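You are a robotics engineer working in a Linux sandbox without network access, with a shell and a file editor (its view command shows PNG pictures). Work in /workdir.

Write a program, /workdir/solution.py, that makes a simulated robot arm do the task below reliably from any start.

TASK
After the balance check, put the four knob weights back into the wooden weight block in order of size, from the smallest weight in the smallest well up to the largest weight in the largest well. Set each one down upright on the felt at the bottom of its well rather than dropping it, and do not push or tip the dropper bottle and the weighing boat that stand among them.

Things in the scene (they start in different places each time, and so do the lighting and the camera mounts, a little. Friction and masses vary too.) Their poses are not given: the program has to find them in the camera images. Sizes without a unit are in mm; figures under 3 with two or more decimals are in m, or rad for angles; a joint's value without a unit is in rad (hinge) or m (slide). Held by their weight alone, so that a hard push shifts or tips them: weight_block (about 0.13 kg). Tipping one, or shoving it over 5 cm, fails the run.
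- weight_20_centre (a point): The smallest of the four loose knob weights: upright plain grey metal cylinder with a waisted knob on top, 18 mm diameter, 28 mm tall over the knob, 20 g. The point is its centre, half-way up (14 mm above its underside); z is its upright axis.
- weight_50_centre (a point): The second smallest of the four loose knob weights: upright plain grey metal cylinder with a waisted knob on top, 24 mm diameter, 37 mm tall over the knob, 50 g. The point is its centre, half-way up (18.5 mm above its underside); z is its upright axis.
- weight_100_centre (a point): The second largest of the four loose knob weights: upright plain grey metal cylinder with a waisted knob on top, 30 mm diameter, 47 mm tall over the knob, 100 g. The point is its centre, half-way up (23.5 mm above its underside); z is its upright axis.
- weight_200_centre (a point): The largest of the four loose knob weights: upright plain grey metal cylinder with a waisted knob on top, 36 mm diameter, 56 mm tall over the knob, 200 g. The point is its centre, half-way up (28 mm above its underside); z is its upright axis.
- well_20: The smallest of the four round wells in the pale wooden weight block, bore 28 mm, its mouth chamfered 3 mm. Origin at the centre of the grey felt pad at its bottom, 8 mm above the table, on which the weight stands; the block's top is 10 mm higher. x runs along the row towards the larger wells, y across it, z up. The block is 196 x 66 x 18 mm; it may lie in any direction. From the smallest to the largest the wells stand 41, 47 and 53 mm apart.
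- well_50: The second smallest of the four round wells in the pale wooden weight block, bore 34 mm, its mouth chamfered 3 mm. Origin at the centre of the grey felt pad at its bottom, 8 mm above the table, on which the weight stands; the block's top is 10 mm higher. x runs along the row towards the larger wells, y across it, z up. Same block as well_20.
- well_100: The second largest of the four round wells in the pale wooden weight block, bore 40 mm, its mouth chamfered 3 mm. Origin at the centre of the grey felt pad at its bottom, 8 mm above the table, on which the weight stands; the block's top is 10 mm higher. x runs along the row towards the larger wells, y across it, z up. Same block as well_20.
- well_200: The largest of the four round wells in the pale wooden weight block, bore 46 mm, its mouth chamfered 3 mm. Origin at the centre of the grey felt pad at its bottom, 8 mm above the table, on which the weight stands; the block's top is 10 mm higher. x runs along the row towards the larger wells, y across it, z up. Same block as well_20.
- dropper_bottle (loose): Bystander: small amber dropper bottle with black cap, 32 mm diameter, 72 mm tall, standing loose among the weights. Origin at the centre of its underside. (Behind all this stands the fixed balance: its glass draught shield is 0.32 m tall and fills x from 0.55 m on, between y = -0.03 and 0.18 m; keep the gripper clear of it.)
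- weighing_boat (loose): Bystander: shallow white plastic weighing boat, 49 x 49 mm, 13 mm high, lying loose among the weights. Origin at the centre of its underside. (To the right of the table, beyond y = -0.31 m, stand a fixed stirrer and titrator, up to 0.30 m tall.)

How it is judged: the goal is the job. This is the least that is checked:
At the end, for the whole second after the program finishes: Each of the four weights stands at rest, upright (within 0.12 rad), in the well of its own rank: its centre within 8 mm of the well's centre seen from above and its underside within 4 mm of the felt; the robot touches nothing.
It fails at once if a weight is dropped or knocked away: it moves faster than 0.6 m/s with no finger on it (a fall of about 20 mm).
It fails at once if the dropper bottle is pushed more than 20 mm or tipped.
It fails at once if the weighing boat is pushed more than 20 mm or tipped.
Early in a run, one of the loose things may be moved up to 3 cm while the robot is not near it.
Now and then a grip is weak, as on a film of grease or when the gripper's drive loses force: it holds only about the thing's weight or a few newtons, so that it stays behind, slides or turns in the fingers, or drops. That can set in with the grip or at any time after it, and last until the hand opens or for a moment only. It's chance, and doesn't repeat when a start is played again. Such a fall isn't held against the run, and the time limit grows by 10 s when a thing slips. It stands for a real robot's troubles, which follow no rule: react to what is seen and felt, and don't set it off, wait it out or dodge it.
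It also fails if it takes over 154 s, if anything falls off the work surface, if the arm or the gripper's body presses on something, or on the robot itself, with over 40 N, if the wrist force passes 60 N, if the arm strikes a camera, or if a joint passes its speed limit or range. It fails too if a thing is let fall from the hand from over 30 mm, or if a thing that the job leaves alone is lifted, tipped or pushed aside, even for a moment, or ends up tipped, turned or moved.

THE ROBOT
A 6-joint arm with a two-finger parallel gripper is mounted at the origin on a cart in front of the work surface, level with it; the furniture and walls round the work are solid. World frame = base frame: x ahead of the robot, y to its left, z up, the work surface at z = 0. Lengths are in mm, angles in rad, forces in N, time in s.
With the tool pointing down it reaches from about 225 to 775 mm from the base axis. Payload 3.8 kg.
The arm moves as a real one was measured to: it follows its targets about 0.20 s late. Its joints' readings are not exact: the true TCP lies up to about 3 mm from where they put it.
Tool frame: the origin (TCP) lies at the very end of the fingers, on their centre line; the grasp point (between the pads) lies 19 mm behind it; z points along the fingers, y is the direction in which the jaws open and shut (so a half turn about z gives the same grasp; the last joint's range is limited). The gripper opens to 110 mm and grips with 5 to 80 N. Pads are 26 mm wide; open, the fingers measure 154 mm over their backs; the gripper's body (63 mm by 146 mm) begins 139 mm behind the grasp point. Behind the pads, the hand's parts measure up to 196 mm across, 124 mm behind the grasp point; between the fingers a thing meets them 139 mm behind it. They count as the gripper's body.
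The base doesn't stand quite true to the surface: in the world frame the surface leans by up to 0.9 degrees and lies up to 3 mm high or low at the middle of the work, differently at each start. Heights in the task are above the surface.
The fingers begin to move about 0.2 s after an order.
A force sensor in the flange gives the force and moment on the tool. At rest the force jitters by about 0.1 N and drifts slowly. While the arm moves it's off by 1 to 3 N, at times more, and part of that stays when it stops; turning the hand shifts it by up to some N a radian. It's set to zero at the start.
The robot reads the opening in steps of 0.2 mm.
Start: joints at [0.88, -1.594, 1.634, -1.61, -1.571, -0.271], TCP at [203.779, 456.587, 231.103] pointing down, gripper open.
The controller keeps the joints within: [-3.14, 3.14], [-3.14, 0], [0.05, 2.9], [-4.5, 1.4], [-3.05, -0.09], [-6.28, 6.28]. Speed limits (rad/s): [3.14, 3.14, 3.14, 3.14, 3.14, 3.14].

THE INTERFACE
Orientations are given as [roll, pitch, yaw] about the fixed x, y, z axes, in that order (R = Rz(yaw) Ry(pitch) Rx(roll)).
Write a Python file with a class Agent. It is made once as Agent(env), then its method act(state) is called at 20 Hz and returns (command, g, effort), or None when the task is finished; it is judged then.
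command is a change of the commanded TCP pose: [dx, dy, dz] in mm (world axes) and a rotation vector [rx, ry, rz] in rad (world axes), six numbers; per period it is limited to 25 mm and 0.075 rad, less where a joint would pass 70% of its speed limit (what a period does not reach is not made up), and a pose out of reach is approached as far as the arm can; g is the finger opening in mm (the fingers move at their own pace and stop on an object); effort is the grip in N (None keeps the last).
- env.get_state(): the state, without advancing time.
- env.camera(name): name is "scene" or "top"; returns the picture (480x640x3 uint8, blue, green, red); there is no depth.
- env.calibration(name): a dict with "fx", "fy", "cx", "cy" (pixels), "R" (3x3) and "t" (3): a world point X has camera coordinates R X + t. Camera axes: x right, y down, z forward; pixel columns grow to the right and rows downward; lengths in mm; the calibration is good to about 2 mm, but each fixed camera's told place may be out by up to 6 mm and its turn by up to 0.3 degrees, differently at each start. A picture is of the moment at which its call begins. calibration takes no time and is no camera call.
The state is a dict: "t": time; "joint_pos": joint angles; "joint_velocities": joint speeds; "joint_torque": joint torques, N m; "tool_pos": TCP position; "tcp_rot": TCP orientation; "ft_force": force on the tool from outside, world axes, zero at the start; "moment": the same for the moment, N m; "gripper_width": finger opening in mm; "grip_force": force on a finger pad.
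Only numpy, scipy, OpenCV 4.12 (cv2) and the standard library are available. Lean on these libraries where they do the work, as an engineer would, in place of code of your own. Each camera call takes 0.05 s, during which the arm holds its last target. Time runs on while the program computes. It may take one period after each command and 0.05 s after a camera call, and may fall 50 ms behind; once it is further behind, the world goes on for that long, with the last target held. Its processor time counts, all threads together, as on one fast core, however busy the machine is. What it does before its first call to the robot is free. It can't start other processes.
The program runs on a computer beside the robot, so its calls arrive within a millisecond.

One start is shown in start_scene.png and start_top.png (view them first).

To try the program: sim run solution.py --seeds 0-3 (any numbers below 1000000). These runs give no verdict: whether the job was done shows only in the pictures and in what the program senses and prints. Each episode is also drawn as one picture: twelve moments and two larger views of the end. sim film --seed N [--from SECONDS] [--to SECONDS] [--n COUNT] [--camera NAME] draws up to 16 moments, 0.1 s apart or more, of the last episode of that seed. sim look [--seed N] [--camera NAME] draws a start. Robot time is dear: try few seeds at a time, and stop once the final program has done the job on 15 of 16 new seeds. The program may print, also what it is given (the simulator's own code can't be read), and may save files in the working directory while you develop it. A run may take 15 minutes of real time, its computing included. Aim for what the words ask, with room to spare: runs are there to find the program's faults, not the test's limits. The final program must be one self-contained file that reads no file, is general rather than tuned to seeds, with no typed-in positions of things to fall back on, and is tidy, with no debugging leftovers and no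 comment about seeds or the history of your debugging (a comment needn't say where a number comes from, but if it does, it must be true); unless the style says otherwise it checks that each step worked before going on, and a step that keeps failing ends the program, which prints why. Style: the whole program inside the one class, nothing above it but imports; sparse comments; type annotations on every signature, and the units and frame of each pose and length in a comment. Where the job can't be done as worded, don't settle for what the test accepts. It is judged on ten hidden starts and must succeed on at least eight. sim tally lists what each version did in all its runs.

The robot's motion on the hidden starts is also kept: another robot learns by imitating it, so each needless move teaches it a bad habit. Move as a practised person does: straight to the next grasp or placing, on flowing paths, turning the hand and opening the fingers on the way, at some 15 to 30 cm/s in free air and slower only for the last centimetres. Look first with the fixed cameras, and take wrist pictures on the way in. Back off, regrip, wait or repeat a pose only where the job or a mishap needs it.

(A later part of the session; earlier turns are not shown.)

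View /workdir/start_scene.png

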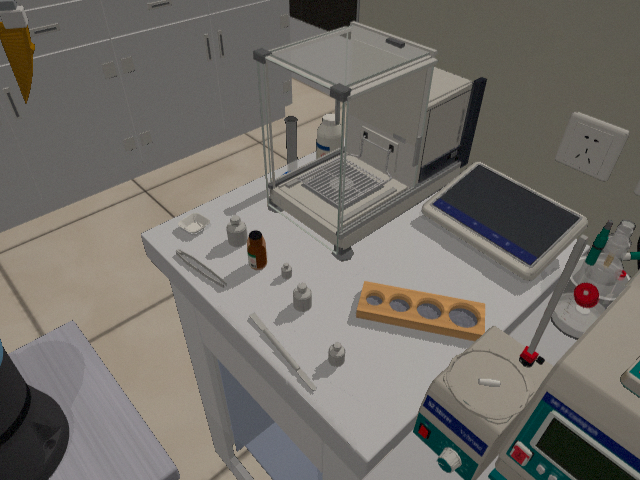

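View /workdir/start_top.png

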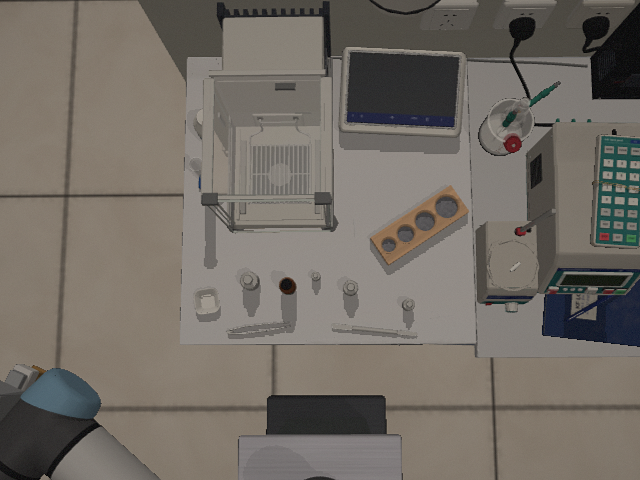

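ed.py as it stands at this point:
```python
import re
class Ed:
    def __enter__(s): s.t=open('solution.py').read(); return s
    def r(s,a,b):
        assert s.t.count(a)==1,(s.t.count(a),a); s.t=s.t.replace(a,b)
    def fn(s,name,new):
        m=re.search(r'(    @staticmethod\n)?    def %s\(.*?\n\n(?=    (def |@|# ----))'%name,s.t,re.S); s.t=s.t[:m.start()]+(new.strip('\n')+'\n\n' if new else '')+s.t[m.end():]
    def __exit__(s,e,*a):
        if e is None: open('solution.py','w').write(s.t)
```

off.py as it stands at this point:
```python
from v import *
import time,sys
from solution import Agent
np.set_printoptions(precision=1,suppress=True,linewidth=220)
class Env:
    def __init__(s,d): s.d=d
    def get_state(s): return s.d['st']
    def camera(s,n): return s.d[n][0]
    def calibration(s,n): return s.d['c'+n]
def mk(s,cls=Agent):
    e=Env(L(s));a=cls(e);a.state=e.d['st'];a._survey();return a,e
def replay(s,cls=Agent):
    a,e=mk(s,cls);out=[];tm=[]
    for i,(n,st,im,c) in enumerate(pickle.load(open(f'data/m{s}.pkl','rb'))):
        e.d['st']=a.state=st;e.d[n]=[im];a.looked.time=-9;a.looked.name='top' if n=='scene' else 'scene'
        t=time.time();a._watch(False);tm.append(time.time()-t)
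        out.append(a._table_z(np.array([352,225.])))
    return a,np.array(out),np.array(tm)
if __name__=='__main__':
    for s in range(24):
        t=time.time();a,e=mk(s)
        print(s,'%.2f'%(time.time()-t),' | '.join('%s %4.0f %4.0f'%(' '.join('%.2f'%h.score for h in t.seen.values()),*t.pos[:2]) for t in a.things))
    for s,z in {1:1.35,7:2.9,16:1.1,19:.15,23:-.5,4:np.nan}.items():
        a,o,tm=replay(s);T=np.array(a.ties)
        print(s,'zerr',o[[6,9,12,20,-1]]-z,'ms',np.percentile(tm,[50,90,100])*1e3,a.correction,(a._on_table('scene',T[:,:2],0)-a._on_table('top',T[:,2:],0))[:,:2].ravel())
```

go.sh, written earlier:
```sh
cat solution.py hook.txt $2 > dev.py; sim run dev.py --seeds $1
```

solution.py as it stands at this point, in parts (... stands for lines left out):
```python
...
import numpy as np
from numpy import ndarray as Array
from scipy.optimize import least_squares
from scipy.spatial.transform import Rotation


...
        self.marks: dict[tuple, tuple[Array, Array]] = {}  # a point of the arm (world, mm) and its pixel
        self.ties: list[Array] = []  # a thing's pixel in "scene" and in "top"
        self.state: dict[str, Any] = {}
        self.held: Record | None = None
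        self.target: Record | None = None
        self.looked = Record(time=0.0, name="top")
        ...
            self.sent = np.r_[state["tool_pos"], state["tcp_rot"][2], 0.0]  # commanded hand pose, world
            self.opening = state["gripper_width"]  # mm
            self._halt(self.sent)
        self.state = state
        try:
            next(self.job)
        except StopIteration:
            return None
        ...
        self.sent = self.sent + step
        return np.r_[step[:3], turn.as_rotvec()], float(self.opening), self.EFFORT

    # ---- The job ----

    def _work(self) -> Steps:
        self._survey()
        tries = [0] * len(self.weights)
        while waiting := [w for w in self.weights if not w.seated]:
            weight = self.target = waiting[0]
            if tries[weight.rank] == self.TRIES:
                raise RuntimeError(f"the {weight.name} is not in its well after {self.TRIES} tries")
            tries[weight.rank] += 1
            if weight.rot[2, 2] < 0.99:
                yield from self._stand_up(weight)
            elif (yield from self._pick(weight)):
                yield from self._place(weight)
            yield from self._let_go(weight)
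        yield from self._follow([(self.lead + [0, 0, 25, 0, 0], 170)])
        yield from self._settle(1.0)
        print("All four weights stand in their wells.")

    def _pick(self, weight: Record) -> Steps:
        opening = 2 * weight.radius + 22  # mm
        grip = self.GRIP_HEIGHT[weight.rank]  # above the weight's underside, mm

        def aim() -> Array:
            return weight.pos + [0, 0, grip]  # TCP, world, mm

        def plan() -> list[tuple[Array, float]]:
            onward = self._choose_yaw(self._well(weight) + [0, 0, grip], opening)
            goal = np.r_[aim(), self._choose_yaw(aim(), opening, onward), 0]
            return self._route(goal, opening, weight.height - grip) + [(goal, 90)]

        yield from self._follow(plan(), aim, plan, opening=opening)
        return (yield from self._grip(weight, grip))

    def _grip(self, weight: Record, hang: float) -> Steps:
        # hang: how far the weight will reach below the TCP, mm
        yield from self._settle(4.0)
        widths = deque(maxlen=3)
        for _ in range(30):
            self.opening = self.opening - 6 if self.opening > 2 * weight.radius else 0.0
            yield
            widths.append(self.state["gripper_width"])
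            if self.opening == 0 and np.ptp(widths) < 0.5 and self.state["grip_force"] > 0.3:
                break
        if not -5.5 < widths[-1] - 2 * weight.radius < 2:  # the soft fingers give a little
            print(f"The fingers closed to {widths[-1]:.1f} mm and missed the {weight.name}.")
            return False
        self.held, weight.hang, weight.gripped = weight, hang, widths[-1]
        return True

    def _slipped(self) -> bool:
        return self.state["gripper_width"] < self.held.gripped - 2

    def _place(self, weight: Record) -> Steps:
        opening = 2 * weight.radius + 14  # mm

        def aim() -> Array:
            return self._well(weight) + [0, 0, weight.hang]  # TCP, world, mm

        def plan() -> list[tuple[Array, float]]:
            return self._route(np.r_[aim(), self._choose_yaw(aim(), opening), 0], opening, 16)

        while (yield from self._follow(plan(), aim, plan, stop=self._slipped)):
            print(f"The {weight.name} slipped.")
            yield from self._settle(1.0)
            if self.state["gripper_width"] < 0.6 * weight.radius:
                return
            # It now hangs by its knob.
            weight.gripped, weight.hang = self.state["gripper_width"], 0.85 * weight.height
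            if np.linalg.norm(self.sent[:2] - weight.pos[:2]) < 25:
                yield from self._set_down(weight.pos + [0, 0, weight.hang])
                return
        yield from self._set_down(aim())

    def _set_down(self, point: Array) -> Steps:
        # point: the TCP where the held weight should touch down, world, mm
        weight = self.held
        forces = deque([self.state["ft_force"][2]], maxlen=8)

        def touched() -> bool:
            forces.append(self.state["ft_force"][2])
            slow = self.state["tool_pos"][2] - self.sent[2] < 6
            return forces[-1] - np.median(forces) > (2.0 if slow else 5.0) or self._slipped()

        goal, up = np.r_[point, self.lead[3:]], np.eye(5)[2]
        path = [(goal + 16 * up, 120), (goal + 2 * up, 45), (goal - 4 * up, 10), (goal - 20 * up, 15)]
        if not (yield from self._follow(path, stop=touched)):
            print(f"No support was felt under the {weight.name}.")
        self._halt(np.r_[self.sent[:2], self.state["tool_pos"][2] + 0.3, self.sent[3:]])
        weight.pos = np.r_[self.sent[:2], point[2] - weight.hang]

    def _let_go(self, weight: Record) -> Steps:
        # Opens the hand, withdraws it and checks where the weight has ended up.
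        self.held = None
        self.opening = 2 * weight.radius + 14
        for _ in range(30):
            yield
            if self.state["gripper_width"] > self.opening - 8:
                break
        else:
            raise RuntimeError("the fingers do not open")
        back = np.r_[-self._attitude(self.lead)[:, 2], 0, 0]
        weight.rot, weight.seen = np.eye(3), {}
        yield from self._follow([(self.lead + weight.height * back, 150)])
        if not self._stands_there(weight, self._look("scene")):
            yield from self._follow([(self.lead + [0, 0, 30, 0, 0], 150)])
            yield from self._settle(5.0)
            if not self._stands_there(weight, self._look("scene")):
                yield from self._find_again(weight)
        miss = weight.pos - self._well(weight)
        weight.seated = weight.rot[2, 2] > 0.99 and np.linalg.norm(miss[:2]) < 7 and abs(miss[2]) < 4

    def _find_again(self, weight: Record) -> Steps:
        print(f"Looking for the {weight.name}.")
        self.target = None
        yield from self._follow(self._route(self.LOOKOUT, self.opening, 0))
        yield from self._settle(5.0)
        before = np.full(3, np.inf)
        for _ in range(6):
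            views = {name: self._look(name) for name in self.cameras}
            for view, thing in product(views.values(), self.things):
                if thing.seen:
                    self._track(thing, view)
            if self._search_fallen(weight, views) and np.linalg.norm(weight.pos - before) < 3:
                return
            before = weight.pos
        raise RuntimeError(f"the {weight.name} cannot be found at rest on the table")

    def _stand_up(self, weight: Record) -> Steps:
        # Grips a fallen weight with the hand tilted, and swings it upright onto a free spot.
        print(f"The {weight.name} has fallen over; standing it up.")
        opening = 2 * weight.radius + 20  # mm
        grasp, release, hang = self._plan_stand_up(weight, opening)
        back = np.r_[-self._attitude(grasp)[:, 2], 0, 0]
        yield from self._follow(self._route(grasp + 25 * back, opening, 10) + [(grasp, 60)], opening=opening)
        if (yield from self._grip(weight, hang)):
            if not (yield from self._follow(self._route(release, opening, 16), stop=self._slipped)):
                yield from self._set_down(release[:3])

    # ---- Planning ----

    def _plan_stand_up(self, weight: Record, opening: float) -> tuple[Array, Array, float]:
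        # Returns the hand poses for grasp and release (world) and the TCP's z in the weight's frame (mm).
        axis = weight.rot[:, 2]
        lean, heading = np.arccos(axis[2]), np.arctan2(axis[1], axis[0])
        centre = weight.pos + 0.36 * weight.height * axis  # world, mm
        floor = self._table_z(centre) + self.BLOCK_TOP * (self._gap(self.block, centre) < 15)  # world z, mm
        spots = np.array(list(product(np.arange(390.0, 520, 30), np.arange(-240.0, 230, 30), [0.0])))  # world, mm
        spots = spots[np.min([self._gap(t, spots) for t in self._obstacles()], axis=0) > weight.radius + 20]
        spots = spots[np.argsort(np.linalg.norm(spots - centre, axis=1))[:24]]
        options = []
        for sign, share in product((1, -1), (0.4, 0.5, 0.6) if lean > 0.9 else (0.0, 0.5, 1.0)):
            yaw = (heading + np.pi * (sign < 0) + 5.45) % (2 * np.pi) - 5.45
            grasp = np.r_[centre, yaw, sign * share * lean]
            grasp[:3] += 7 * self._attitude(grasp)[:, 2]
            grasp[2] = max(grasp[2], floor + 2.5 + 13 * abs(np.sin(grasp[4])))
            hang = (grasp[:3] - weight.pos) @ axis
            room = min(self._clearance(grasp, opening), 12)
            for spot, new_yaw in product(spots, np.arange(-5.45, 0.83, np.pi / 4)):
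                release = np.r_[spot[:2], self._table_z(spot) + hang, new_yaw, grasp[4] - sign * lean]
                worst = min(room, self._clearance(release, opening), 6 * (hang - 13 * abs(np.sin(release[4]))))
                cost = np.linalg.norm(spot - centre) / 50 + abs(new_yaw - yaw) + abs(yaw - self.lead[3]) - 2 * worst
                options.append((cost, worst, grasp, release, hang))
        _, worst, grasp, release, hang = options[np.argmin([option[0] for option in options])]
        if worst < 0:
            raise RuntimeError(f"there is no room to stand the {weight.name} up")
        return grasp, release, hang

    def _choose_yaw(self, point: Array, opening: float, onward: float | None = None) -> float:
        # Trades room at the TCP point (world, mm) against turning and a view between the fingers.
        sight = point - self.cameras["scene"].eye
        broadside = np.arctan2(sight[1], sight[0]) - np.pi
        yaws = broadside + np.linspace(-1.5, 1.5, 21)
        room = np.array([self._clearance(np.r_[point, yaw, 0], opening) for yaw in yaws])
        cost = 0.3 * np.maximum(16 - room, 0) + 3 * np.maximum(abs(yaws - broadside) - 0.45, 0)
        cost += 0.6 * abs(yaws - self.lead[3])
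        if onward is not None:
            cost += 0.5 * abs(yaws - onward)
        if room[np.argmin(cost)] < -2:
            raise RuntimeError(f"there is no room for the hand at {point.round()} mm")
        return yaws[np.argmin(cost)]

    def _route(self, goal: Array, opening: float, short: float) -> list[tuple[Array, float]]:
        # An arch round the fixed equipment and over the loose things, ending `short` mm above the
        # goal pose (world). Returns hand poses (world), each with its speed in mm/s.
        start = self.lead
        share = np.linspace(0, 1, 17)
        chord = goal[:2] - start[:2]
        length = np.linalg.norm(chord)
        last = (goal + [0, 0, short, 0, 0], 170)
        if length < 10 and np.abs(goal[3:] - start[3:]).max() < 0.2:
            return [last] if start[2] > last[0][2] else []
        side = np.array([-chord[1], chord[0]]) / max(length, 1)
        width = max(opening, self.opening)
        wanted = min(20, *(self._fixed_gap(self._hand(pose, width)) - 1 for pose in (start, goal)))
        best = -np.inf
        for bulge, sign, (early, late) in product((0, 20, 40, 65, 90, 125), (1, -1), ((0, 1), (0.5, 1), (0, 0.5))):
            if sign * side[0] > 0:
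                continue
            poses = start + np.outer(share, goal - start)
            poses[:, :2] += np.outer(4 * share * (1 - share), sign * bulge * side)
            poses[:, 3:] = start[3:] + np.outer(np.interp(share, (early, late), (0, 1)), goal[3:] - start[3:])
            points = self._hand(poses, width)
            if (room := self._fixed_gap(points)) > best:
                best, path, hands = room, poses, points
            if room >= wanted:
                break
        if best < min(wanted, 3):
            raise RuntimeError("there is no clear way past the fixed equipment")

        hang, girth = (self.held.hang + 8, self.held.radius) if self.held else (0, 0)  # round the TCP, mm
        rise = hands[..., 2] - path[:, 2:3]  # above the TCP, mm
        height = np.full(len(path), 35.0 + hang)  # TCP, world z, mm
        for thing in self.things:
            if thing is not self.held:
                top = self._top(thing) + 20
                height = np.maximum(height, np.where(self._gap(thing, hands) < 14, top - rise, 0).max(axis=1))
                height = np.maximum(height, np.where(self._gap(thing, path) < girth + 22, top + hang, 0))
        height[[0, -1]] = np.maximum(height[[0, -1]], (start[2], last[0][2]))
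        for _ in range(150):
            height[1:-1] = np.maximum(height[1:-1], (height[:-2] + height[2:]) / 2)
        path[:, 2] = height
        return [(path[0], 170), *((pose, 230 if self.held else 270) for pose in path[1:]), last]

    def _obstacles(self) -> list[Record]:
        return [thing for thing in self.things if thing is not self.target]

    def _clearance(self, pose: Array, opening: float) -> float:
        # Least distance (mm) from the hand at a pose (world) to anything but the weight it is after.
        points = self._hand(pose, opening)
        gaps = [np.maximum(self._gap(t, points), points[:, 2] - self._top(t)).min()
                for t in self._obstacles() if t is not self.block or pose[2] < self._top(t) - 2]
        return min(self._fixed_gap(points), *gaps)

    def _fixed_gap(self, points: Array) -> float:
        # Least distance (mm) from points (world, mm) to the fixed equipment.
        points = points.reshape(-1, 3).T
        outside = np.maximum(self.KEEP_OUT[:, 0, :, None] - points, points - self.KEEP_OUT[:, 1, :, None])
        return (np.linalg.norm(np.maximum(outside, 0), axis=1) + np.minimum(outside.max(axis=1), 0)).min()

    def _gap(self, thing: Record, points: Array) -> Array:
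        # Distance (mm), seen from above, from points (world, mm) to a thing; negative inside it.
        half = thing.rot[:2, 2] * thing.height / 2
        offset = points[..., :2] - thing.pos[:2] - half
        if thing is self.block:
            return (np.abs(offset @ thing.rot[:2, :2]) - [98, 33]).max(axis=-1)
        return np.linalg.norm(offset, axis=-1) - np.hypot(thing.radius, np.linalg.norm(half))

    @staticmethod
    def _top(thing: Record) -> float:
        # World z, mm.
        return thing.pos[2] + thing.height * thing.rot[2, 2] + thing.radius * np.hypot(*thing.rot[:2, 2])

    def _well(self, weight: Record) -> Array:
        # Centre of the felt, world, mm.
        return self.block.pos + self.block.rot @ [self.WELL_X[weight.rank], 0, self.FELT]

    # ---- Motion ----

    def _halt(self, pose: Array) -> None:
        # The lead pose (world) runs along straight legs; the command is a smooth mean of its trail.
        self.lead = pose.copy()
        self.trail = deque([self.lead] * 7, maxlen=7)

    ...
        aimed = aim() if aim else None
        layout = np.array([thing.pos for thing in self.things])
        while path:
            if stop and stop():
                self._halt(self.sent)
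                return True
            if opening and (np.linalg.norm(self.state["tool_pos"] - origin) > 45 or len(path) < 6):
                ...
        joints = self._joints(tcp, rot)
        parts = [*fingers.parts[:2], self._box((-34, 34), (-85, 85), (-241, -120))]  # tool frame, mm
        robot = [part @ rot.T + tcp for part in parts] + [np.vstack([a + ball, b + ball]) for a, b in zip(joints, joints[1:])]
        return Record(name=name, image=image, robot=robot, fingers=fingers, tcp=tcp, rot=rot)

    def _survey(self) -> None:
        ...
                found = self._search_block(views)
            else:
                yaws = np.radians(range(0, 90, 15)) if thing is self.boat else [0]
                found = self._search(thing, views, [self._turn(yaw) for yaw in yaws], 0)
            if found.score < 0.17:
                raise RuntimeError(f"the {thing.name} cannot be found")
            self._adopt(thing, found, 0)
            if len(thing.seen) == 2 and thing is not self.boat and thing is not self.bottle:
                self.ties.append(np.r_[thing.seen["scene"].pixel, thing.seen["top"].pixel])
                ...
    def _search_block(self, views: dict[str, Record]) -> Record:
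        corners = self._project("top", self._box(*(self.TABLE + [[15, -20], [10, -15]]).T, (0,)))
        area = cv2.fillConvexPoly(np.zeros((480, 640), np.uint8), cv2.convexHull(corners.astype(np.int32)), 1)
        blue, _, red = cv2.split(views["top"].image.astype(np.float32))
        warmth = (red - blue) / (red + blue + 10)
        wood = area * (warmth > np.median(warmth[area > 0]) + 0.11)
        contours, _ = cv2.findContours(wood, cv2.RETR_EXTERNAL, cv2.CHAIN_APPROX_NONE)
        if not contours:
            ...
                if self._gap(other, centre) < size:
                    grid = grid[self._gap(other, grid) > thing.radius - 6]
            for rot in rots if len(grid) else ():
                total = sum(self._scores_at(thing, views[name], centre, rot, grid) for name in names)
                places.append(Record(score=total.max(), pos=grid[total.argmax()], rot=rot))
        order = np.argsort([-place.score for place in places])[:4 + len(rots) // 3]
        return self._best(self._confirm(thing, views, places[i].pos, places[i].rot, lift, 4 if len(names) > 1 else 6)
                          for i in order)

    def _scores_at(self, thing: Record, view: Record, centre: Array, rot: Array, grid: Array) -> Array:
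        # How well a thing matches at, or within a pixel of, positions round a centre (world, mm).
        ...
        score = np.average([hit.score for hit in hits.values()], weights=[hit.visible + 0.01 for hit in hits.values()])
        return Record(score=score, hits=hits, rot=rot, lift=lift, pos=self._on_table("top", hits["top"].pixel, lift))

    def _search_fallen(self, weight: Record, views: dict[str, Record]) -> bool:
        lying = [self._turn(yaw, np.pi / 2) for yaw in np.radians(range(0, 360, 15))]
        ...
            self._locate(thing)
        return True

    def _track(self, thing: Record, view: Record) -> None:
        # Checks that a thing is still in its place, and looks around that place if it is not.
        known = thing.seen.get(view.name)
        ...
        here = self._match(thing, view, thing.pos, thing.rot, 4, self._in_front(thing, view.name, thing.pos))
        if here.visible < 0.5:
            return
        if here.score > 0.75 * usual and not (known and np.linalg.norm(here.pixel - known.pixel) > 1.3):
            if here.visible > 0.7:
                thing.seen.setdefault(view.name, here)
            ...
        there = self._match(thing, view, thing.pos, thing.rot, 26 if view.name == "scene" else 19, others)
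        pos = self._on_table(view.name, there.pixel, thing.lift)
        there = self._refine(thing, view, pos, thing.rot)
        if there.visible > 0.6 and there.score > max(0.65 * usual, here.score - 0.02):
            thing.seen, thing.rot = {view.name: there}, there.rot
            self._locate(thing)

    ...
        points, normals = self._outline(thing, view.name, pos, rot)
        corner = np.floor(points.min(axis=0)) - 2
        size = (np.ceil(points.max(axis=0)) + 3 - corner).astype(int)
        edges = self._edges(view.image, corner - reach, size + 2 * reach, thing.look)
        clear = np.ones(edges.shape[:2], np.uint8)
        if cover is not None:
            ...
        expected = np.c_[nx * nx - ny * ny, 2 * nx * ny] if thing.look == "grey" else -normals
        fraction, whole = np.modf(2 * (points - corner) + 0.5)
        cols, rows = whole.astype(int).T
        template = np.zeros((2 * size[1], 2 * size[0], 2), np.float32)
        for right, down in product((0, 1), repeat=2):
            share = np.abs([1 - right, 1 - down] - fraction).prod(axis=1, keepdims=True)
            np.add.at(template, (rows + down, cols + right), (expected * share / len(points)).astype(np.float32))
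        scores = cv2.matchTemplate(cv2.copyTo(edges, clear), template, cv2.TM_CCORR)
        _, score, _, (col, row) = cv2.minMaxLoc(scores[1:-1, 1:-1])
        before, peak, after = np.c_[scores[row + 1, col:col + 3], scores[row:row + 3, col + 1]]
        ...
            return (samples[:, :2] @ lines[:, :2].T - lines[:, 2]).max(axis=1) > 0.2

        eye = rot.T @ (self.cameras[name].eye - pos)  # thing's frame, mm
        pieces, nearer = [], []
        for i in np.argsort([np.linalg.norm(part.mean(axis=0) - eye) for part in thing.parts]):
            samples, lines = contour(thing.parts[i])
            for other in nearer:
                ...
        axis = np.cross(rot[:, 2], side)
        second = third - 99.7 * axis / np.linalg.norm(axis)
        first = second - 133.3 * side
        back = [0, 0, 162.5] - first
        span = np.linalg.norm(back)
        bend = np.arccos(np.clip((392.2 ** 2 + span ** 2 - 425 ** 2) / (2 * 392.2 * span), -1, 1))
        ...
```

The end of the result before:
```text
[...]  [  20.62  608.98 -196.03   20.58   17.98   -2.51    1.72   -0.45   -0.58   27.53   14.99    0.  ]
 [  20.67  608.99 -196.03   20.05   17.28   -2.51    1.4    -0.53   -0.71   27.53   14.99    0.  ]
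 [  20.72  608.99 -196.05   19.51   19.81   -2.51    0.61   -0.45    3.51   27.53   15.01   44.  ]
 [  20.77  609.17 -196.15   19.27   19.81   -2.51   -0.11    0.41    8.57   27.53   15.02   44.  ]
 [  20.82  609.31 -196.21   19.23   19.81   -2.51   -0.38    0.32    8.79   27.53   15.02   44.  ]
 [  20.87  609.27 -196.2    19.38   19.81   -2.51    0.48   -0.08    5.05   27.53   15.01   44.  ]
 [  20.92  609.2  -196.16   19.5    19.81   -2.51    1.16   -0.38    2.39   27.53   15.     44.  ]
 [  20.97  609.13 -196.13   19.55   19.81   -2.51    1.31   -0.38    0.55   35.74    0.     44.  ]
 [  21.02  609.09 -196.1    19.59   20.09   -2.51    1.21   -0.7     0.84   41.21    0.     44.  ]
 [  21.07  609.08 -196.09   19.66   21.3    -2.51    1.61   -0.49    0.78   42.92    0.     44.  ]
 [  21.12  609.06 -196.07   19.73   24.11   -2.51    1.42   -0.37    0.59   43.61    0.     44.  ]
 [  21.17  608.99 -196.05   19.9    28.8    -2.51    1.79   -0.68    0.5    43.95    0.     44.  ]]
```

```bash
cd /workdir; cat > e2.py <<'E'
from ed import *
with Ed() as e:
    a=e.t.index("    # ---- The job ----"); b=e.t.index("    def _choose_yaw")
    e.t=e.t[:a]+'''    # ---- The job ----

    def _work(self) -> Steps:
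        self._survey()
        tries = [0] * len(self.weights)
        while waiting := [w for w in self.weights if not w.seated]:
            weight = self.target = waiting[0]
            if tries[weight.rank] == self.TRIES:
                raise RuntimeError(f"the {weight.name} is not in its well after {self.TRIES} grasps")
            tries[weight.rank] += 1
            if weight.rot[2, 2] < 0.99:
                yield from self._rescue(weight)
            elif (yield from self._pick(weight)):
                yield from self._place(weight)
            else:
                yield from self._find_again(weight)
            if all(w.seated for w in self.weights):
                yield from self._check(self.weights)
        yield from self._settle(1.0)
        print("All four weights stand in their wells.")

    def _pick(self, weight: Record) -> Steps:
        opening = 2 * weight.radius + 22  # mm
        grip = self.GRIP_HEIGHT[weight.rank]  # above the weight's underside, mm

        def aim() -> Array:
            return weight.pos + [0, 0, grip]  # TCP, world, mm

        def plan() -> list[tuple[Array, float]]:
            onward = self._choose_yaw(self._well(weight) + [0, 0, grip], opening)
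            goal = np.r_[aim(), self._choose_yaw(aim(), opening, onward), 0]
            return self._route(goal, opening, weight.height - grip) + [(goal, 80)]

        if (yield from self._follow(plan(), aim, plan, stop=self._bumped, opening=opening)):
            print(f"The hand met something on its way to the {weight.name}.")
            return False
        return (yield from self._grip(weight, 2 * weight.radius, grip))

    def _grip(self, weight: Record, span: float, hang: float) -> Steps:
        # span: the weight's size between the jaws; hang: how far it will reach below the TCP; mm
        if not (yield from self._settle(4.0)):
            return False
        widths = deque(maxlen=3)
        for _ in range(30):
            self.opening = self.opening - 6 if self.opening > span else 0.0
            yield
            widths.append(self.state["gripper_width"])
            if self.opening == 0 and np.ptp(widths) < 0.5 and self.state["grip_force"] > 0.1:
                break
        if not -5.5 < widths[-1] - span < 2:  # the soft fingers give a little
            print(f"The fingers closed to {widths[-1]:.1f} mm and missed the {weight.name}.")
            yield from self._release(max(span, widths[-1]))
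            return False
        self.held, weight.hang, weight.gripped = weight, hang, widths[-1]
        return True

    def _place(self, weight: Record) -> Steps:
        span, grip, width = 2 * weight.radius, weight.hang, weight.gripped  # mm
        start = self.lead[:3]  # TCP, world, mm

        def aim() -> Array:
            return self._well(weight) + [0, 0, grip]  # TCP, world, mm

        def plan() -> list[tuple[Array, float]]:
            goal = np.r_[aim(), self._choose_yaw(aim(), span + 14), 0]
            pace = 0.65 if weight.hang > grip else 1.0
            return [(pose, pace * speed) for pose, speed in self._route(goal, span + 14, weight.hang - grip + 16)]

        def trouble() -> bool:
            sliding = self._weak() or self.state["gripper_width"] < width - 0.3
            return self._slipped() or (sliding and weight.hang == grip)

        while (yield from self._follow(plan(), aim, plan, stop=trouble)):
            print(f"The grip on the {weight.name} is slipping.")
            at_start = np.linalg.norm(self.state["tool_pos"][:2] - start[:2]) < 5
            if at_start or self._slipped():
                self._halt(np.r_[start[:2], self.sent[2:]] if at_start else self.sent)
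                yield from self._settle(2.0)
            weight.gripped = self.state["gripper_width"]
            if weight.gripped < 0.2 * span:
                yield from self._release(span)
                yield from self._check([weight])
                return
            # It may have slid as far as its shoulder, or on to its knob.
            weight.hang = weight.height * (0.7 if weight.gripped > width - 2 else 1.0)
            if at_start:
                yield from self._lower(start, weight.hang - grip, 0.5)
                yield from self._release(span)
                if self.sent[2] > start[2] + 0.5 * weight.height:
                    yield from self._check([weight])
                return
        touched = yield from self._lower(aim(), weight.hang - grip, 6)
        on_felt = touched and not self._slipped() and abs(self.state["tool_pos"][2] - aim()[2]) < 4.5
        weight.pos, weight.lift, weight.seen, weight.seated = self._well(weight), self.FELT, {}, True
        yield from self._release(span)
        if not on_felt:
            yield from self._check([weight])

    def _lower(self, point: Array, early: float, late: float) -> Steps:
        # Feels its way down to a TCP point (world, mm), expecting contact between `early` mm above it
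        # and `late` mm below it. Returns whether it felt any.
        def touched() -> bool:
            slow = self.state["tool_pos"][2] - self.sent[2] < 6
            return self.forces[-1] - np.median(self.forces) > (2.0 if slow else 5.0)

        def done() -> bool:
            # A weak grip passes on no force: the weight just slides up between the pads.
            spent = self.held and self._weak() and self.state["tool_pos"][2] < point[2] - 2
            return touched() or bool(spent)

        goal, up = np.r_[point, self.lead[3:]], np.eye(5)[2]
        stages = ((early + 16, 120), (early + 2, 45), (2, 20), (-late, 11))  # mm above the point, mm/s
        path = [(goal + rise * up, speed) for rise, speed in stages if goal[2] + rise < self.lead[2]]
        if not (yield from self._follow(path, stop=done)):
            yield from self._settle(0.5, done)
        self._halt(np.r_[self.sent[:2], self.state["tool_pos"][2] + 0.3, self.sent[3:]])
        return touched()

    def _release(self, span: float) -> Steps:
        # span: the size of what is between the jaws, mm
        self.held, self.opening = None, min(span + 14, 110)
        for _ in range(30):
            yield
            if self.state["gripper_width"] > self.opening - 9:
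                return
        raise RuntimeError("the fingers do not open")

    def _check(self, weights: list[Record]) -> Steps:
        # Lifts the hand out of the line of sight and makes sure the weights are where they were left.
        above = self.lead.copy()
        above[2] = max(above[2], self._top(weights[-1]) + 50)
        yield from self._follow([(above, 170)])
        yield from self._settle(8.0)
        view = self._look("scene")
        for weight in [w for w in weights if not self._is_there(w, view)]:
            yield from self._find_again(weight)

    def _find_again(self, weight: Record) -> Steps:
        print(f"Looking for the {weight.name}.")
        self.target, weight.seen, weight.seated = None, {}, False
        yield from self._follow(self._route(self.LOOKOUT, self.opening, 0))
        yield from self._settle(8.0)
        found = None
        for _ in range(6):
            views = {name: self._look(name) for name in self.cameras}
            for view, thing in product(views.values(), self.things):
                if thing.seen:
                    self._track(thing, view)
            if found and found.score > self.MATCH:
                again = self._confirm(weight, views, found.pos, found.rot, found.lift, 2)
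                if again.score > 0.85 * found.score and np.linalg.norm(again.pos - found.pos) < 2:
                    break
            found = self._search_fallen(weight, views)
        else:
            raise RuntimeError(f"the {weight.name} cannot be found at rest on the table")
        self._adopt(weight, again)
        miss = weight.pos - self._well(weight)
        if weight.rot[2, 2] > 0.99 and np.linalg.norm(miss[:2]) < 7 and abs(miss[2]) < 4:
            weight.seen, weight.seated = {}, True

    def _rescue(self, weight: Record) -> Steps:
        move = self._plan_rescue(weight)
        print(f"The {weight.name} has fallen over; {'standing it up' if move.lift == 0 else 'moving it into the open'}.")
        opening = move.span + 18  # mm
        yield from self._follow(self._route(move.grasp, opening, 2 * weight.radius + 10), opening=opening)
        if (yield from self._lower(move.grasp[:3], 6, 0)):
            self._halt(self.lead + [0, 0, 0.8, 0, 0])
        if not (yield from self._grip(weight, move.span, 0.5 * weight.height)):
            yield from self._find_again(weight)
            return
        if (yield from self._follow(self._route(move.release, opening, 20), stop=self._slipped)):
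            print(f"The grip on the {weight.name} is slipping.")
            yield from self._settle(2.0)
            if self.state["gripper_width"] < 0.4 * weight.radius:
                yield from self._release(move.span)
                yield from self._find_again(weight)
                return
            yield from self._follow(self._route(move.release, opening, weight.height))
        yield from self._lower(move.release[:3], 0.6 * weight.height if self._slipped() else 4, 8)
        weight.pos, weight.rot, weight.lift, weight.seen = move.pos, move.rot, move.lift, {}
        yield from self._release(move.span)
        yield from self._check([weight])

    def _weak(self) -> bool:
        return self.state["grip_force"] < 0.7 * self.EFFORT

    def _slipped(self) -> bool:
        return self.state["gripper_width"] < self.held.gripped - 2

    def _bumped(self) -> bool:
        if self.forces[-1] - np.median(self.forces) < 8:
            return False
        self._halt(np.r_[self.state["tool_pos"] + [0, 0, 10], self.sent[3:]])
        return True

    # ---- Planning ----

    def _plan_rescue(self, weight: Record) -> Record:
        # Chooses how to stand a fallen weight on a free spot or, lacking room for that, to lay it on one.
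        spots = np.array(list(product(np.arange(400.0, 600, 30), np.arange(-240.0, 230, 30), [0.0])))  # world, mm
        free = np.min([self._gap(t, spots) for t in self._obstacles()] + [[self._fixed_gap(s) - 40 for s in spots]], axis=0)
        cost = np.linalg.norm(spots - weight.pos, axis=1) - 6 * np.minimum(free, weight.radius + 45)
        spots = [np.r_[spot[:2], self._table_z(spot)] for spot in spots[np.argsort(cost)[:30]]]
        for margin, moves in product((5, 0), (self._standing_moves, self._shifting_moves)):
            for move in moves(weight, spots, margin):
                opening = move.span + 18  # mm
                stops = [self.lead, *(pose + [0, 0, 50, 0, 0] for pose in (move.grasp, move.release, move.release * [1, 1, 1, 1, 0]))]
                if self._clearance(move.release, opening) > 8 and all(
                        self._detour(a, b, opening) is not None for a, b in zip(stops, stops[1:])):
                    return move
        raise RuntimeError(f"there is no room to grip the fallen {weight.name}")

    def _tilted_grasp(self, weight: Record, pos: Array, axis: Array, share: float) -> tuple[Array, float]:
        # The hand pose (world) that leans by a share of the lean of a weight at pos (world, mm), and the
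        # hand's tilt once the weight is upright. The pads' corners stay clear of the table at both.
        lean, heading = np.arccos(axis[2]), np.arctan2(axis[1], axis[0])
        yaw = self._near_yaw(heading)
        sign = np.sign(np.cos(yaw - heading))
        hang = max(13 * np.sin((1 - share) * lean) + 1, 0.3 * weight.height)  # z in the weight's frame, mm
        point = pos + hang * axis + 0.3 * weight.radius * np.sin(lean) * self._turn(heading, lean)[:, 0]
        point[2] = max(point[2], self._table_z(point) + 13 * np.sin(share * lean))
        return np.r_[point, yaw, sign * share * lean], sign * (share - 1) * lean

    def _standing_moves(self, weight: Record, spots: list[Array], margin: float) -> Iterable[Record]:
        # A move: hand poses for grasp and release, the span gripped (mm), the weight's new place (world, mm).
        span, axis = 2 * weight.radius, weight.rot[:, 2]
        for share in (0.5, 0.42) if axis[2] < 0.6 else (0.5, 0.0):
            grasp, tilt = self._tilted_grasp(weight, weight.pos, axis, share)
            if self._clearance(grasp, span + 18) < margin:
                continue
            for spot, turn in product(spots, (0, 0.6, -0.6, 1.2, -1.2, 1.8, -1.8)):
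                release = np.r_[spot, grasp[3] + turn, tilt]
                release[:3] += self._attitude(release) @ self._attitude(grasp).T @ (grasp[:3] - weight.pos)
                yield Record(grasp=grasp, release=release, span=span, pos=spot, rot=np.eye(3), lift=0.0)

    def _shifting_moves(self, weight: Record, spots: list[Array], margin: float) -> Iterable[Record]:
        # Moves that grip it from above, across or end to end, and leave it where it can be stood up.
        axis = weight.rot[:, 2]
        lean, heading = np.arccos(axis[2]), np.arctan2(axis[1], axis[0])
        across, along = self._near_yaw(heading), self._near_yaw(heading + np.pi / 2)
        level = np.sign(np.cos(across - heading)) * (np.pi / 2 - lean)
        holds = [(across, 0.0, level, 0, 0.36, 2 * weight.radius)]
        if axis[2] < 0.2:
            holds += [(along, tilt, 0.0, shift, 0.5, weight.height) for tilt, shift in product((0, 0.3, -0.3), (0, 8, -8))]
        for yaw, tilt, end_tilt, shift, share, span in holds:
            point = weight.pos + share * weight.height * axis + self._turn(yaw) @ [shift, 0, -0.55 * weight.radius]
            grasp = np.r_[point, yaw, tilt]
            if self._clearance(grasp, span + 18) < margin:
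                continue
            for spot, turn in product(spots, (0, 0.5, -0.5, 1, -1, 1.5, -1.5, 2, -2, 2.5, -2.5)):
                rot = self._turn(heading + turn, np.pi / 2)
                pos = spot + [0, 0, weight.radius] - 0.4 * weight.height * rot[:, 2]
                if self._clearance(self._tilted_grasp(weight, pos, rot[:, 2], 0.5)[0], 2 * weight.radius + 18) > 15:
                    release = np.r_[pos, yaw + turn, end_tilt]
                    release[:3] += self._attitude(release) @ self._attitude(grasp).T @ (point - weight.pos)
                    yield Record(grasp=grasp, release=release, span=span, pos=pos, rot=rot, lift=weight.radius)

    def _near_yaw(self, yaw: float) -> float:
        # The same grasp, within a quarter turn of the hand's resting yaw.
        return yaw - np.pi * np.round((yaw - self.LOOKOUT[3]) / np.pi)

'''+e.t[b:]
    a=e.t.index("    def _route("); b=e.t.index("        hang, girth =")
    e.t=e.t[:a]+'''    def _detour(self, start: Array, goal: Array, opening: float) -> Array | None:
        # The straightest row of hand poses (world) from start to goal that passes the fixed equipment.
        share = np.linspace(0, 1, 17)
        side = np.array([start[1] - goal[1], goal[0] - start[0]])
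        side *= (-1 if side[0] > 0 else 1) / max(np.linalg.norm(side), 1)
        wanted = min(20, self._room(start, opening) - 1, self._room(goal, opening) - 1)  # mm
        best, path = min(wanted, 3) - 1, None
        for bulge, window in product((0, 20, 40, 65, 90, 125), ((0, 1), (0.5, 1), (0, 0.5))):
            poses = start + np.outer(share, goal - start)
            poses[:, :2] += np.outer(4 * share * (1 - share), bulge * side)
            poses[:, 3:] = start[3:] + np.outer(np.interp(share, window, (0, 1)), goal[3:] - start[3:])
            if (room := self._room(poses, opening)) > best:
                best, path = room, poses
            if room >= wanted:
                break
        return path

    def _route(self, goal: Array, opening: float, short: float) -> list[tuple[Array, float]]:
        # An arch round the fixed equipment and over the loose things, ending `short` mm above the
        # goal pose (world). Returns hand poses (world), each with its speed in mm/s.
        start, last = self.lead, (goal + [0, 0, short, 0, 0], 170)
        if np.linalg.norm(goal[:2] - start[:2]) < 6 and np.abs(goal[3:] - start[3:]).max() < 0.2:
            return [last] if start[2] > last[0][2] else []
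        opening = max(opening, self.opening)
        path = self._detour(start, goal, opening)
        if path is None:
            raise RuntimeError("there is no clear way past the fixed equipment")
        hands = self._hand(path, opening)
'''+e.t[b:]
    e.r("""        return min(self._fixed_gap(points), *gaps)
""","""        return min(self._room(pose, opening), *gaps)

    def _room(self, poses: Array, opening: float) -> float:
        # Least distance (mm) from the hand at poses (world) to the fixed equipment; a tilted hand must
        # also keep the wrist within reach and clear of the equipment, the base and the hand itself.
        poses = np.atleast_2d(poses)
        hands = self._hand(poses, opening)
        room = self._fixed_gap(hands)
        for pose, hand in zip(poses, hands):
            if abs(pose[4]) > 0.05:
                *_, second, first, elbow = self._joints(pose[:3], self._attitude(pose))
                links = np.vstack([np.linspace(second, first + 0.3 * (first - second), 7), np.linspace(first, elbow, 12)])
                body = hand[np.linalg.norm(hand - pose[:3], axis=1) < 265]
                stretch = np.linalg.norm(first - self.SHOULDER)
                room = min(room, self._fixed_gap(links) - 52, cdist(body, links).min() - 46, stretch - 230, 780 - stretch)
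        return room
""")
    e.r("back = [0, 0, 162.5] - first","back = self.SHOULDER - first")
    e.r("    EFFORT =","    SHOULDER = np.array([0.0, 0.0, 162.5])  # world, mm\n    MATCH = 0.22  # least outline score that counts as a sighting\n    EFFORT =")
    e.r("TRIES = 4","TRIES = 7")
    e.r("from scipy.spatial.transform","from scipy.spatial.distance import cdist\nfrom scipy.spatial.transform")
    e.r("""        self.held: Record""","""        self.forces: deque[float] = deque(maxlen=8)  # along world z, N
        self.held: Record""")
    e.r("""        self.state = state
""","""        self.state = state
        self.forces.append(state["ft_force"][2])
""")
    e.r("""            if stop and stop():
                self._halt(self.sent)
""","""            if stop and stop():
""")
    e.fn('_settle','''
    def _settle(self, tolerance: float, stop: Callable[[], bool] | None = None) -> Steps:
        # Lets the TCP come within `tolerance` mm of the end of the path; False if it is stopped first.
        for _ in range(40):
            if (stop or self._bumped)():
                return False
            turned = np.abs(self.sent[3:] - self.lead[3:]).max() < 0.005
            if turned and np.linalg.norm(self.state["tool_pos"] - self.lead[:3]) < tolerance:
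                self._halt(self.lead)
                return True
            self.trail.append(self.lead)
            yield
        raise RuntimeError(f"the arm does not reach {self.lead[:3].round()} mm")
''')
    e.r("""        return Record(name=name, image=image, robot=robot,""","""        middle = self._project(name, np.r_[self.TABLE.mean(axis=0), 0])
        neutral = np.median(self._warmth(cv2.getRectSubPix(image, (120, 120), middle.tolist())[::3, ::3]))
        return Record(name=name, image=image, neutral=neutral, robot=robot,""")
    e.r("if found.score < 0.17:","if found.score < 0.8 * self.MATCH:")
    e.r("self._adopt(thing, found, 0)","self._adopt(thing, found)")
    e.fn('_adopt','''
    def _adopt(self, thing: Record, found: Record) -> None:
        thing.rot, thing.lift = found.rot, found.lift
        thing.seen = {name: hit for name, hit in found.hits.items() if hit.score >= min(self.MATCH, found.score)}
        thing.usual = {name: hit.score for name, hit in thing.seen.items()}
        self._locate(thing)
''')
    e.r("""        blue, _, red = cv2.split(views["top"].image.astype(np.float32))
        warmth = (red - blue) / (red + blue + 10)
""","""        warmth = self._warmth(views["top"].image)
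""")
    e.r("self._search(thing, views, [self._turn(yaw) for yaw in yaws], 0)","self._search(thing, views, [self._turn(yaw) for yaw in yaws], self._tiles(100 if thing in self.weights else 200))".replace("thing in self.weights",'"weight" in thing.name'))
    e.fn('_search','''
    def _tiles(self, size: int) -> list[Array]:
        # Grids of points (world, mm) that cover the table in squares of `size` mm, leaving out the block.
        (x0, y0), (x1, y1) = self.TABLE
        tiles = []
        for x, y in product(np.arange(x0, x1, size), np.arange(y0, y1, size)):
            grid = np.mgrid[x:x + size:2, y:y + size:2, 0:1].reshape(3, -1).T
            grid[:, 2] = self._table_z(grid.T)
            tiles.append(grid[(grid[:, :2] < self.KEEP_OUT[0, 0, :2]).any(axis=1) & (self._gap(self.block, grid) > 4)])
        return [grid for grid in tiles if len(grid)]

    def _search(self, thing: Record, views: dict[str, Record], rots: list[Array], tiles: list[Array]) -> Record:
        # Tries the thing resting, in each attitude, over each point (world, mm) and confirms the best places.
        others = [t for t in self.things if t is not thing and t is not self.block and t.pos is not None]
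        names = ["top"] if thing is self.boat or thing is self.bottle else list(views)
        places = []
        for grid in tiles:
            for other in others:
                grid = grid[self._gap(other, grid) > thing.radius - 6]
            for rot in rots if len(grid) else ():
                origins = grid + np.r_[-0.4 * thing.height * rot[:2, 2], thing.radius * np.hypot(*rot[:2, 2])]
                total = sum(self._scores_at(thing, views[name], origins, rot, others) for name in names)
                places.append(Record(score=total.max(), pos=origins[total.argmax()], rot=rot))
        best = [places[i] for i in np.argsort([-place.score for place in places])[:4 + len(rots) // 6]]
        return self._best(self._confirm(thing, views, p.pos, p.rot, p.pos[2] - self._table_z(p.pos), 9 - 3 * len(names))
                          for p in best)
''')
    e.fn('_scores_at','''
    def _scores_at(self, thing: Record, view: Record, origins: Array, rot: Array, cover: list[Record]) -> Array:
        # How well a thing matches at, or within a pixel of, each of many nearby positions (world, mm).
        centre = origins.mean(axis=0)
        shifts = self._project(view.name, origins) - self._project(view.name, centre)
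        reach = int(np.abs(shifts).max()) + 2
        scores = cv2.dilate(self._match(thing, view, centre, rot, reach, cover).scores, np.ones((5, 5), np.uint8))
        cols, rows = np.rint(2 * (shifts + reach)).astype(int).T
        return scores[rows, cols]
''')
    e.fn('_search_fallen','''
    def _search_fallen(self, weight: Record, views: dict[str, Record]) -> Record:
        # A weight may stand or lie on the table, or stand, lean or lie on the block or in a well.
        def leaning(lean: float, count: int) -> list[Array]:
            return [self._turn(yaw, lean) for yaw in np.arange(count) * 2 * np.pi / count]

        on_block = [np.mgrid[x:x + 100:2.5, -38:39:2.5, 8:19:2.5].reshape(3, -1).T @ self.block.rot.T + self.block.pos
                    for x in (-100, 0)]  # world, mm
        upright = self._best([self._confirm(weight, views, self._well(weight), np.eye(3), self.FELT, 4),
                              self._search(weight, views, [np.eye(3)], self._tiles(100) + on_block)])
        lying = self._search(weight, views, leaning(np.pi / 2, 24), self._tiles(200))
        caught = self._search(weight, views, leaning(0.45, 10) + leaning(1.0, 16) + leaning(np.pi / 2, 16), on_block)
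        fallen = self._best([lying, caught])
        for step in (0.2, 0.1, 0.05):
            axis = fallen.rot[:, 2]
            lean, heading = np.arccos(axis[2]), np.arctan2(axis[1], axis[0])
            trials = []
            for turn, dip in product((-step, 0, step), (-step, 0, step) if caught.score > lying.score else (0,)):
                rot = self._turn(heading + turn, max(lean + dip, 0.25))
                shift = 0.4 * weight.height * (axis - rot[:, 2])  # keeps its middle in place; world, mm
                trials.append(self._confirm(weight, views, fallen.pos + shift, rot, fallen.lift + shift[2], 3))
            fallen = self._best(trials)
        return fallen if fallen.score > 1.08 * upright.score else upright
''')
    e.fn('_stands_there','''
    def _is_there(self, weight: Record, view: Record) -> bool:
        # Whether the weight is seen as it was left; if it is loose, its place is updated.
        hit = self._match(weight, view, weight.pos, weight.rot, 5, self._in_front(weight, view.name, weight.pos))
        if hit.visible < 0.3 or hit.score < self.MATCH:
            return False
        if weight.seated:
            return np.linalg.norm(self._on_table(view.name, hit.pixel, self.FELT) - weight.pos) < 7
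        self._adopt(weight, Record(rot=weight.rot, lift=weight.lift, hits={view.name: hit}, score=hit.score))
        return True
''')
    e.r("""        if there.visible > 0.6 and there.score > max(0.65 * usual, here.score - 0.02):
""","""        far = np.linalg.norm(pos - thing.pos) > 8
        if there.visible > 0.6 and there.score > max(self.MATCH, 0.65 * usual, here.score + 0.05 if far else 0.92 * usual):
""")
    e.r("if here.score > 0.75 * usual and not","if here.score > max(0.75 * usual, self.MATCH) and not")
    e.r("self._edges(view.image, corner","self._edges(view, corner")
    e.r("template = np.zeros((2 * size[1], 2 * size[0], 2), np.float32)","template = np.zeros((2 * size[1], 2 * size[0], edges.shape[2]), np.float32)")
    e.r("np.add.at(template, (rows","np.add.at(template[..., :2], (rows")
    e.r("""        scores = cv2.matchTemplate(""","""        if thing.look == "grey":
            inside = cv2.fillConvexPoly(np.zeros(template.shape[:2], np.float32), cv2.convexHull(whole.astype(np.int32)), 1)
            inside = cv2.erode(inside, np.ones((5, 5), np.uint8))
            template[..., 2] = -0.5 * inside / inside.sum()
        scores = cv2.matchTemplate(""")
    e.r("""        pieces, nearer = [], []
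""","""        pieces, nearer = [], []
""")
    e.fn('_edges','''
    def _edges(self, view: Record, corner: Array, size: Array, look: str) -> Array:
        # Contrast-normalised gradients of a window (pixels). Grey metal may be lighter or darker than
        # its background, so its gradients are given at twice their angle, which drops their sign;
        # a third channel marks what is too warm in colour to be metal.
        def enlarged(level: Array) -> Array:
            return cv2.GaussianBlur(cv2.resize(level, None, fx=2, fy=2, interpolation=cv2.INTER_CUBIC), (0, 0), 0.8)

        def gradient(level: Array) -> tuple[Array, Array]:
            return cv2.Scharr(level, -1, 1, 0, scale=1 / 16), cv2.Scharr(level, -1, 0, 1, scale=1 / 16)

        def gain(strength: Array) -> Array:
            return 1 / (cv2.dilate(strength, np.ones((5, 5), np.uint8)) + 1)

        window = cv2.getRectSubPix(view.image, size.tolist(), (corner + (size - 1) / 2).tolist())
        blue, green, red = cv2.split(window.astype(np.float32))
        if look == "grey":
            warm = enlarged(np.clip((self._warmth(window) - view.neutral - 0.07) / 0.13, 0, 1))
            (gx, gy), (wx, wy) = gradient(enlarged(np.log(blue + green + red + 60) / 0.03)), gradient(12 * warm)
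            even, odd = gx * gx - gy * gy + wx * wx - wy * wy, 2 * (gx * gy + wx * wy)
            strength = np.sqrt(cv2.magnitude(even, odd)) + 1e-6
            scale = gain(strength) / strength
            return cv2.merge([even * scale, odd * scale, warm])
        if look == "dark":
            level = -np.log(blue + 10) / 0.3
        elif look == "orange":
            level = (red - 1.15 * blue) / 5
        else:
            level = 40 * np.clip(-self._warmth(window), 0, 0.2)
        gx, gy = gradient(enlarged(level))
        scale = gain(cv2.magnitude(gx, gy))
        return cv2.merge([gx * scale, gy * scale])

    @staticmethod
    def _warmth(image: Array) -> Array:
        blue, _, red = cv2.split(image.astype(np.float32))
        return (red - blue) / (red + blue + 10)
''')
s=open('hook.txt').read()
s=s[:s.index("    def _track")]+'''    def _track(s,t,v):
        p=t.pos.copy();R=t.rot; super()._track(t,v)
        if np.linalg.norm(p-t.pos)>3: s.P('moved',t.name,v.name,t.pos-p,'%.2f'%(t.rot@R.T)[1,0],'%.2f %.2f'%(t.seen[v.name].score,t.seen[v.name].visible),'hand %.0f'%np.linalg.norm(v.tcp-t.pos))
        if t is s.target:
            h=s._match(t,v,t.pos,t.rot,3,s._in_front(t,v.name,t.pos)); s.tr=getattr(s,'tr','')+' %s%.0f:%.2f/%.1f'%(v.name[0],np.linalg.norm(v.tcp-t.pos),h.score,h.visible)
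    def _grip(s,w,*a):
        r=yield from super()._grip(w,*a); s.P('grip',w.name[:4],s.sent,'w%.1f'%s.state['gripper_width'],getattr(s,'tr','')[-60:]); s.tr=''; return r
    def _lower(s,p,*a):
        r=yield from super()._lower(p,*a); s.P('   down',r,'dz %.1f'%(s.state['tool_pos'][2]-p[2]),s.sent); return r
    def _is_there(s,w,v):
        hit = s._match(w, v, w.pos, w.rot, 5, s._in_front(w, v.name, w.pos)); p=w.pos
        r=super()._is_there(w,v)
        s.P('   there',w.name[:4],r,'%.2f %.2f'%(hit.score,hit.visible),(s._on_table('scene',hit.pixel,w.lift)-p)[:2]); s.snap(w); return r
    def snap(s,w): s.V[-1]=s.V[-1][:3]+(dict(k=w.rank,corr=s.correction,things=[(t.pos,t.rot,t.lift,t.seated) for t in s.things]),)
    def _search_fallen(s,w,v):
        s.snap(w); r=super()._search_fallen(w,v); s.P('fallen',r.pos,r.rot[:,2],'lift %.1f'%r.lift,['%.2f'%h.score for h in r.hits.values()]); s.dump(); return r
'''
open('hook.txt','w').write(s)
E
python3 e2.py; export OPENBLAS_NUM_THREADS=1; python3 off.py | cut -c1-190; sh go.sh 0
```

```text
seed 0: stopped at 0.05 s: the program stopped with an error, or used up its computing time (0.05 s)
  peaks (forces smoothed over 0.04 s; joint_speed as a share of its limit): {'wrist_N': 0.01, 'joint_speed': 0.0}
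  printed:
    Traceback (most recent call last):
      File "/workdir/dev.py", line 951, in act
        r=super().act(st)
      File "/workdir/dev.py", line 72, in act
        next(self.job)
        ~~~~^^^^^^^^^^
      File "/workdir/dev.py", line 87, in _work
        self._survey()
        ~~~~~~~~~~~~^^
      File "/workdir/dev.py", line 961, in _survey
        super()._survey(); s.P('survey',*['%s %.2f %s'%(t.name[:4],min(t.usual.values()),t.pos[:2].round()) for t in s.things])
        ~~~~~~~~~~~~~~~^^
      File "/workdir/dev.py", line 528, in _survey
        views = {name: self._look(name) for name in self.cameras}
                       ~~~~~~~~~~^^^^^^
      File "/workdir/dev.py", line 956, in _look
        st=s.env.get_state(); v=super()._look(n)
                                ~~~~~~~~~~~~~^^^
      File "/workdir/dev.py", line 518, in _look
        joints = self._joints(tcp, rot)
      File "/workdir/dev.py", line 926, in _joints
        back = self.SHOULDER - first
               ^^^^
    NameError: name 'self' is not defined
    id 1799216375152128248
1 run
Traceback (most recent call last):
  File "/workdir/off.py", line 21, in <module>
    t=time.time();a,e=mk(s)
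                      ~~^^^
  File "/workdir/off.py", line 11, in mk
    e=Env(L(s));a=cls(e);a.state=e.d['st'];a._survey();return a,e
                                           ~~~~~~~~~^^
  File "/workdir/solution.py", line 528, in _survey
    views = {name: self._look(name) for name in self.cameras}
                   ~~~~~~~~~~^^^^^^
  File "/workdir/solution.py", line 518, in _look
    joints = self._joints(tcp, rot)
  File "/workdir/solution.py", line 926, in _joints
    back = self.SHOULDER - first
           ^^^^
NameError: name 'self' is not defined
```

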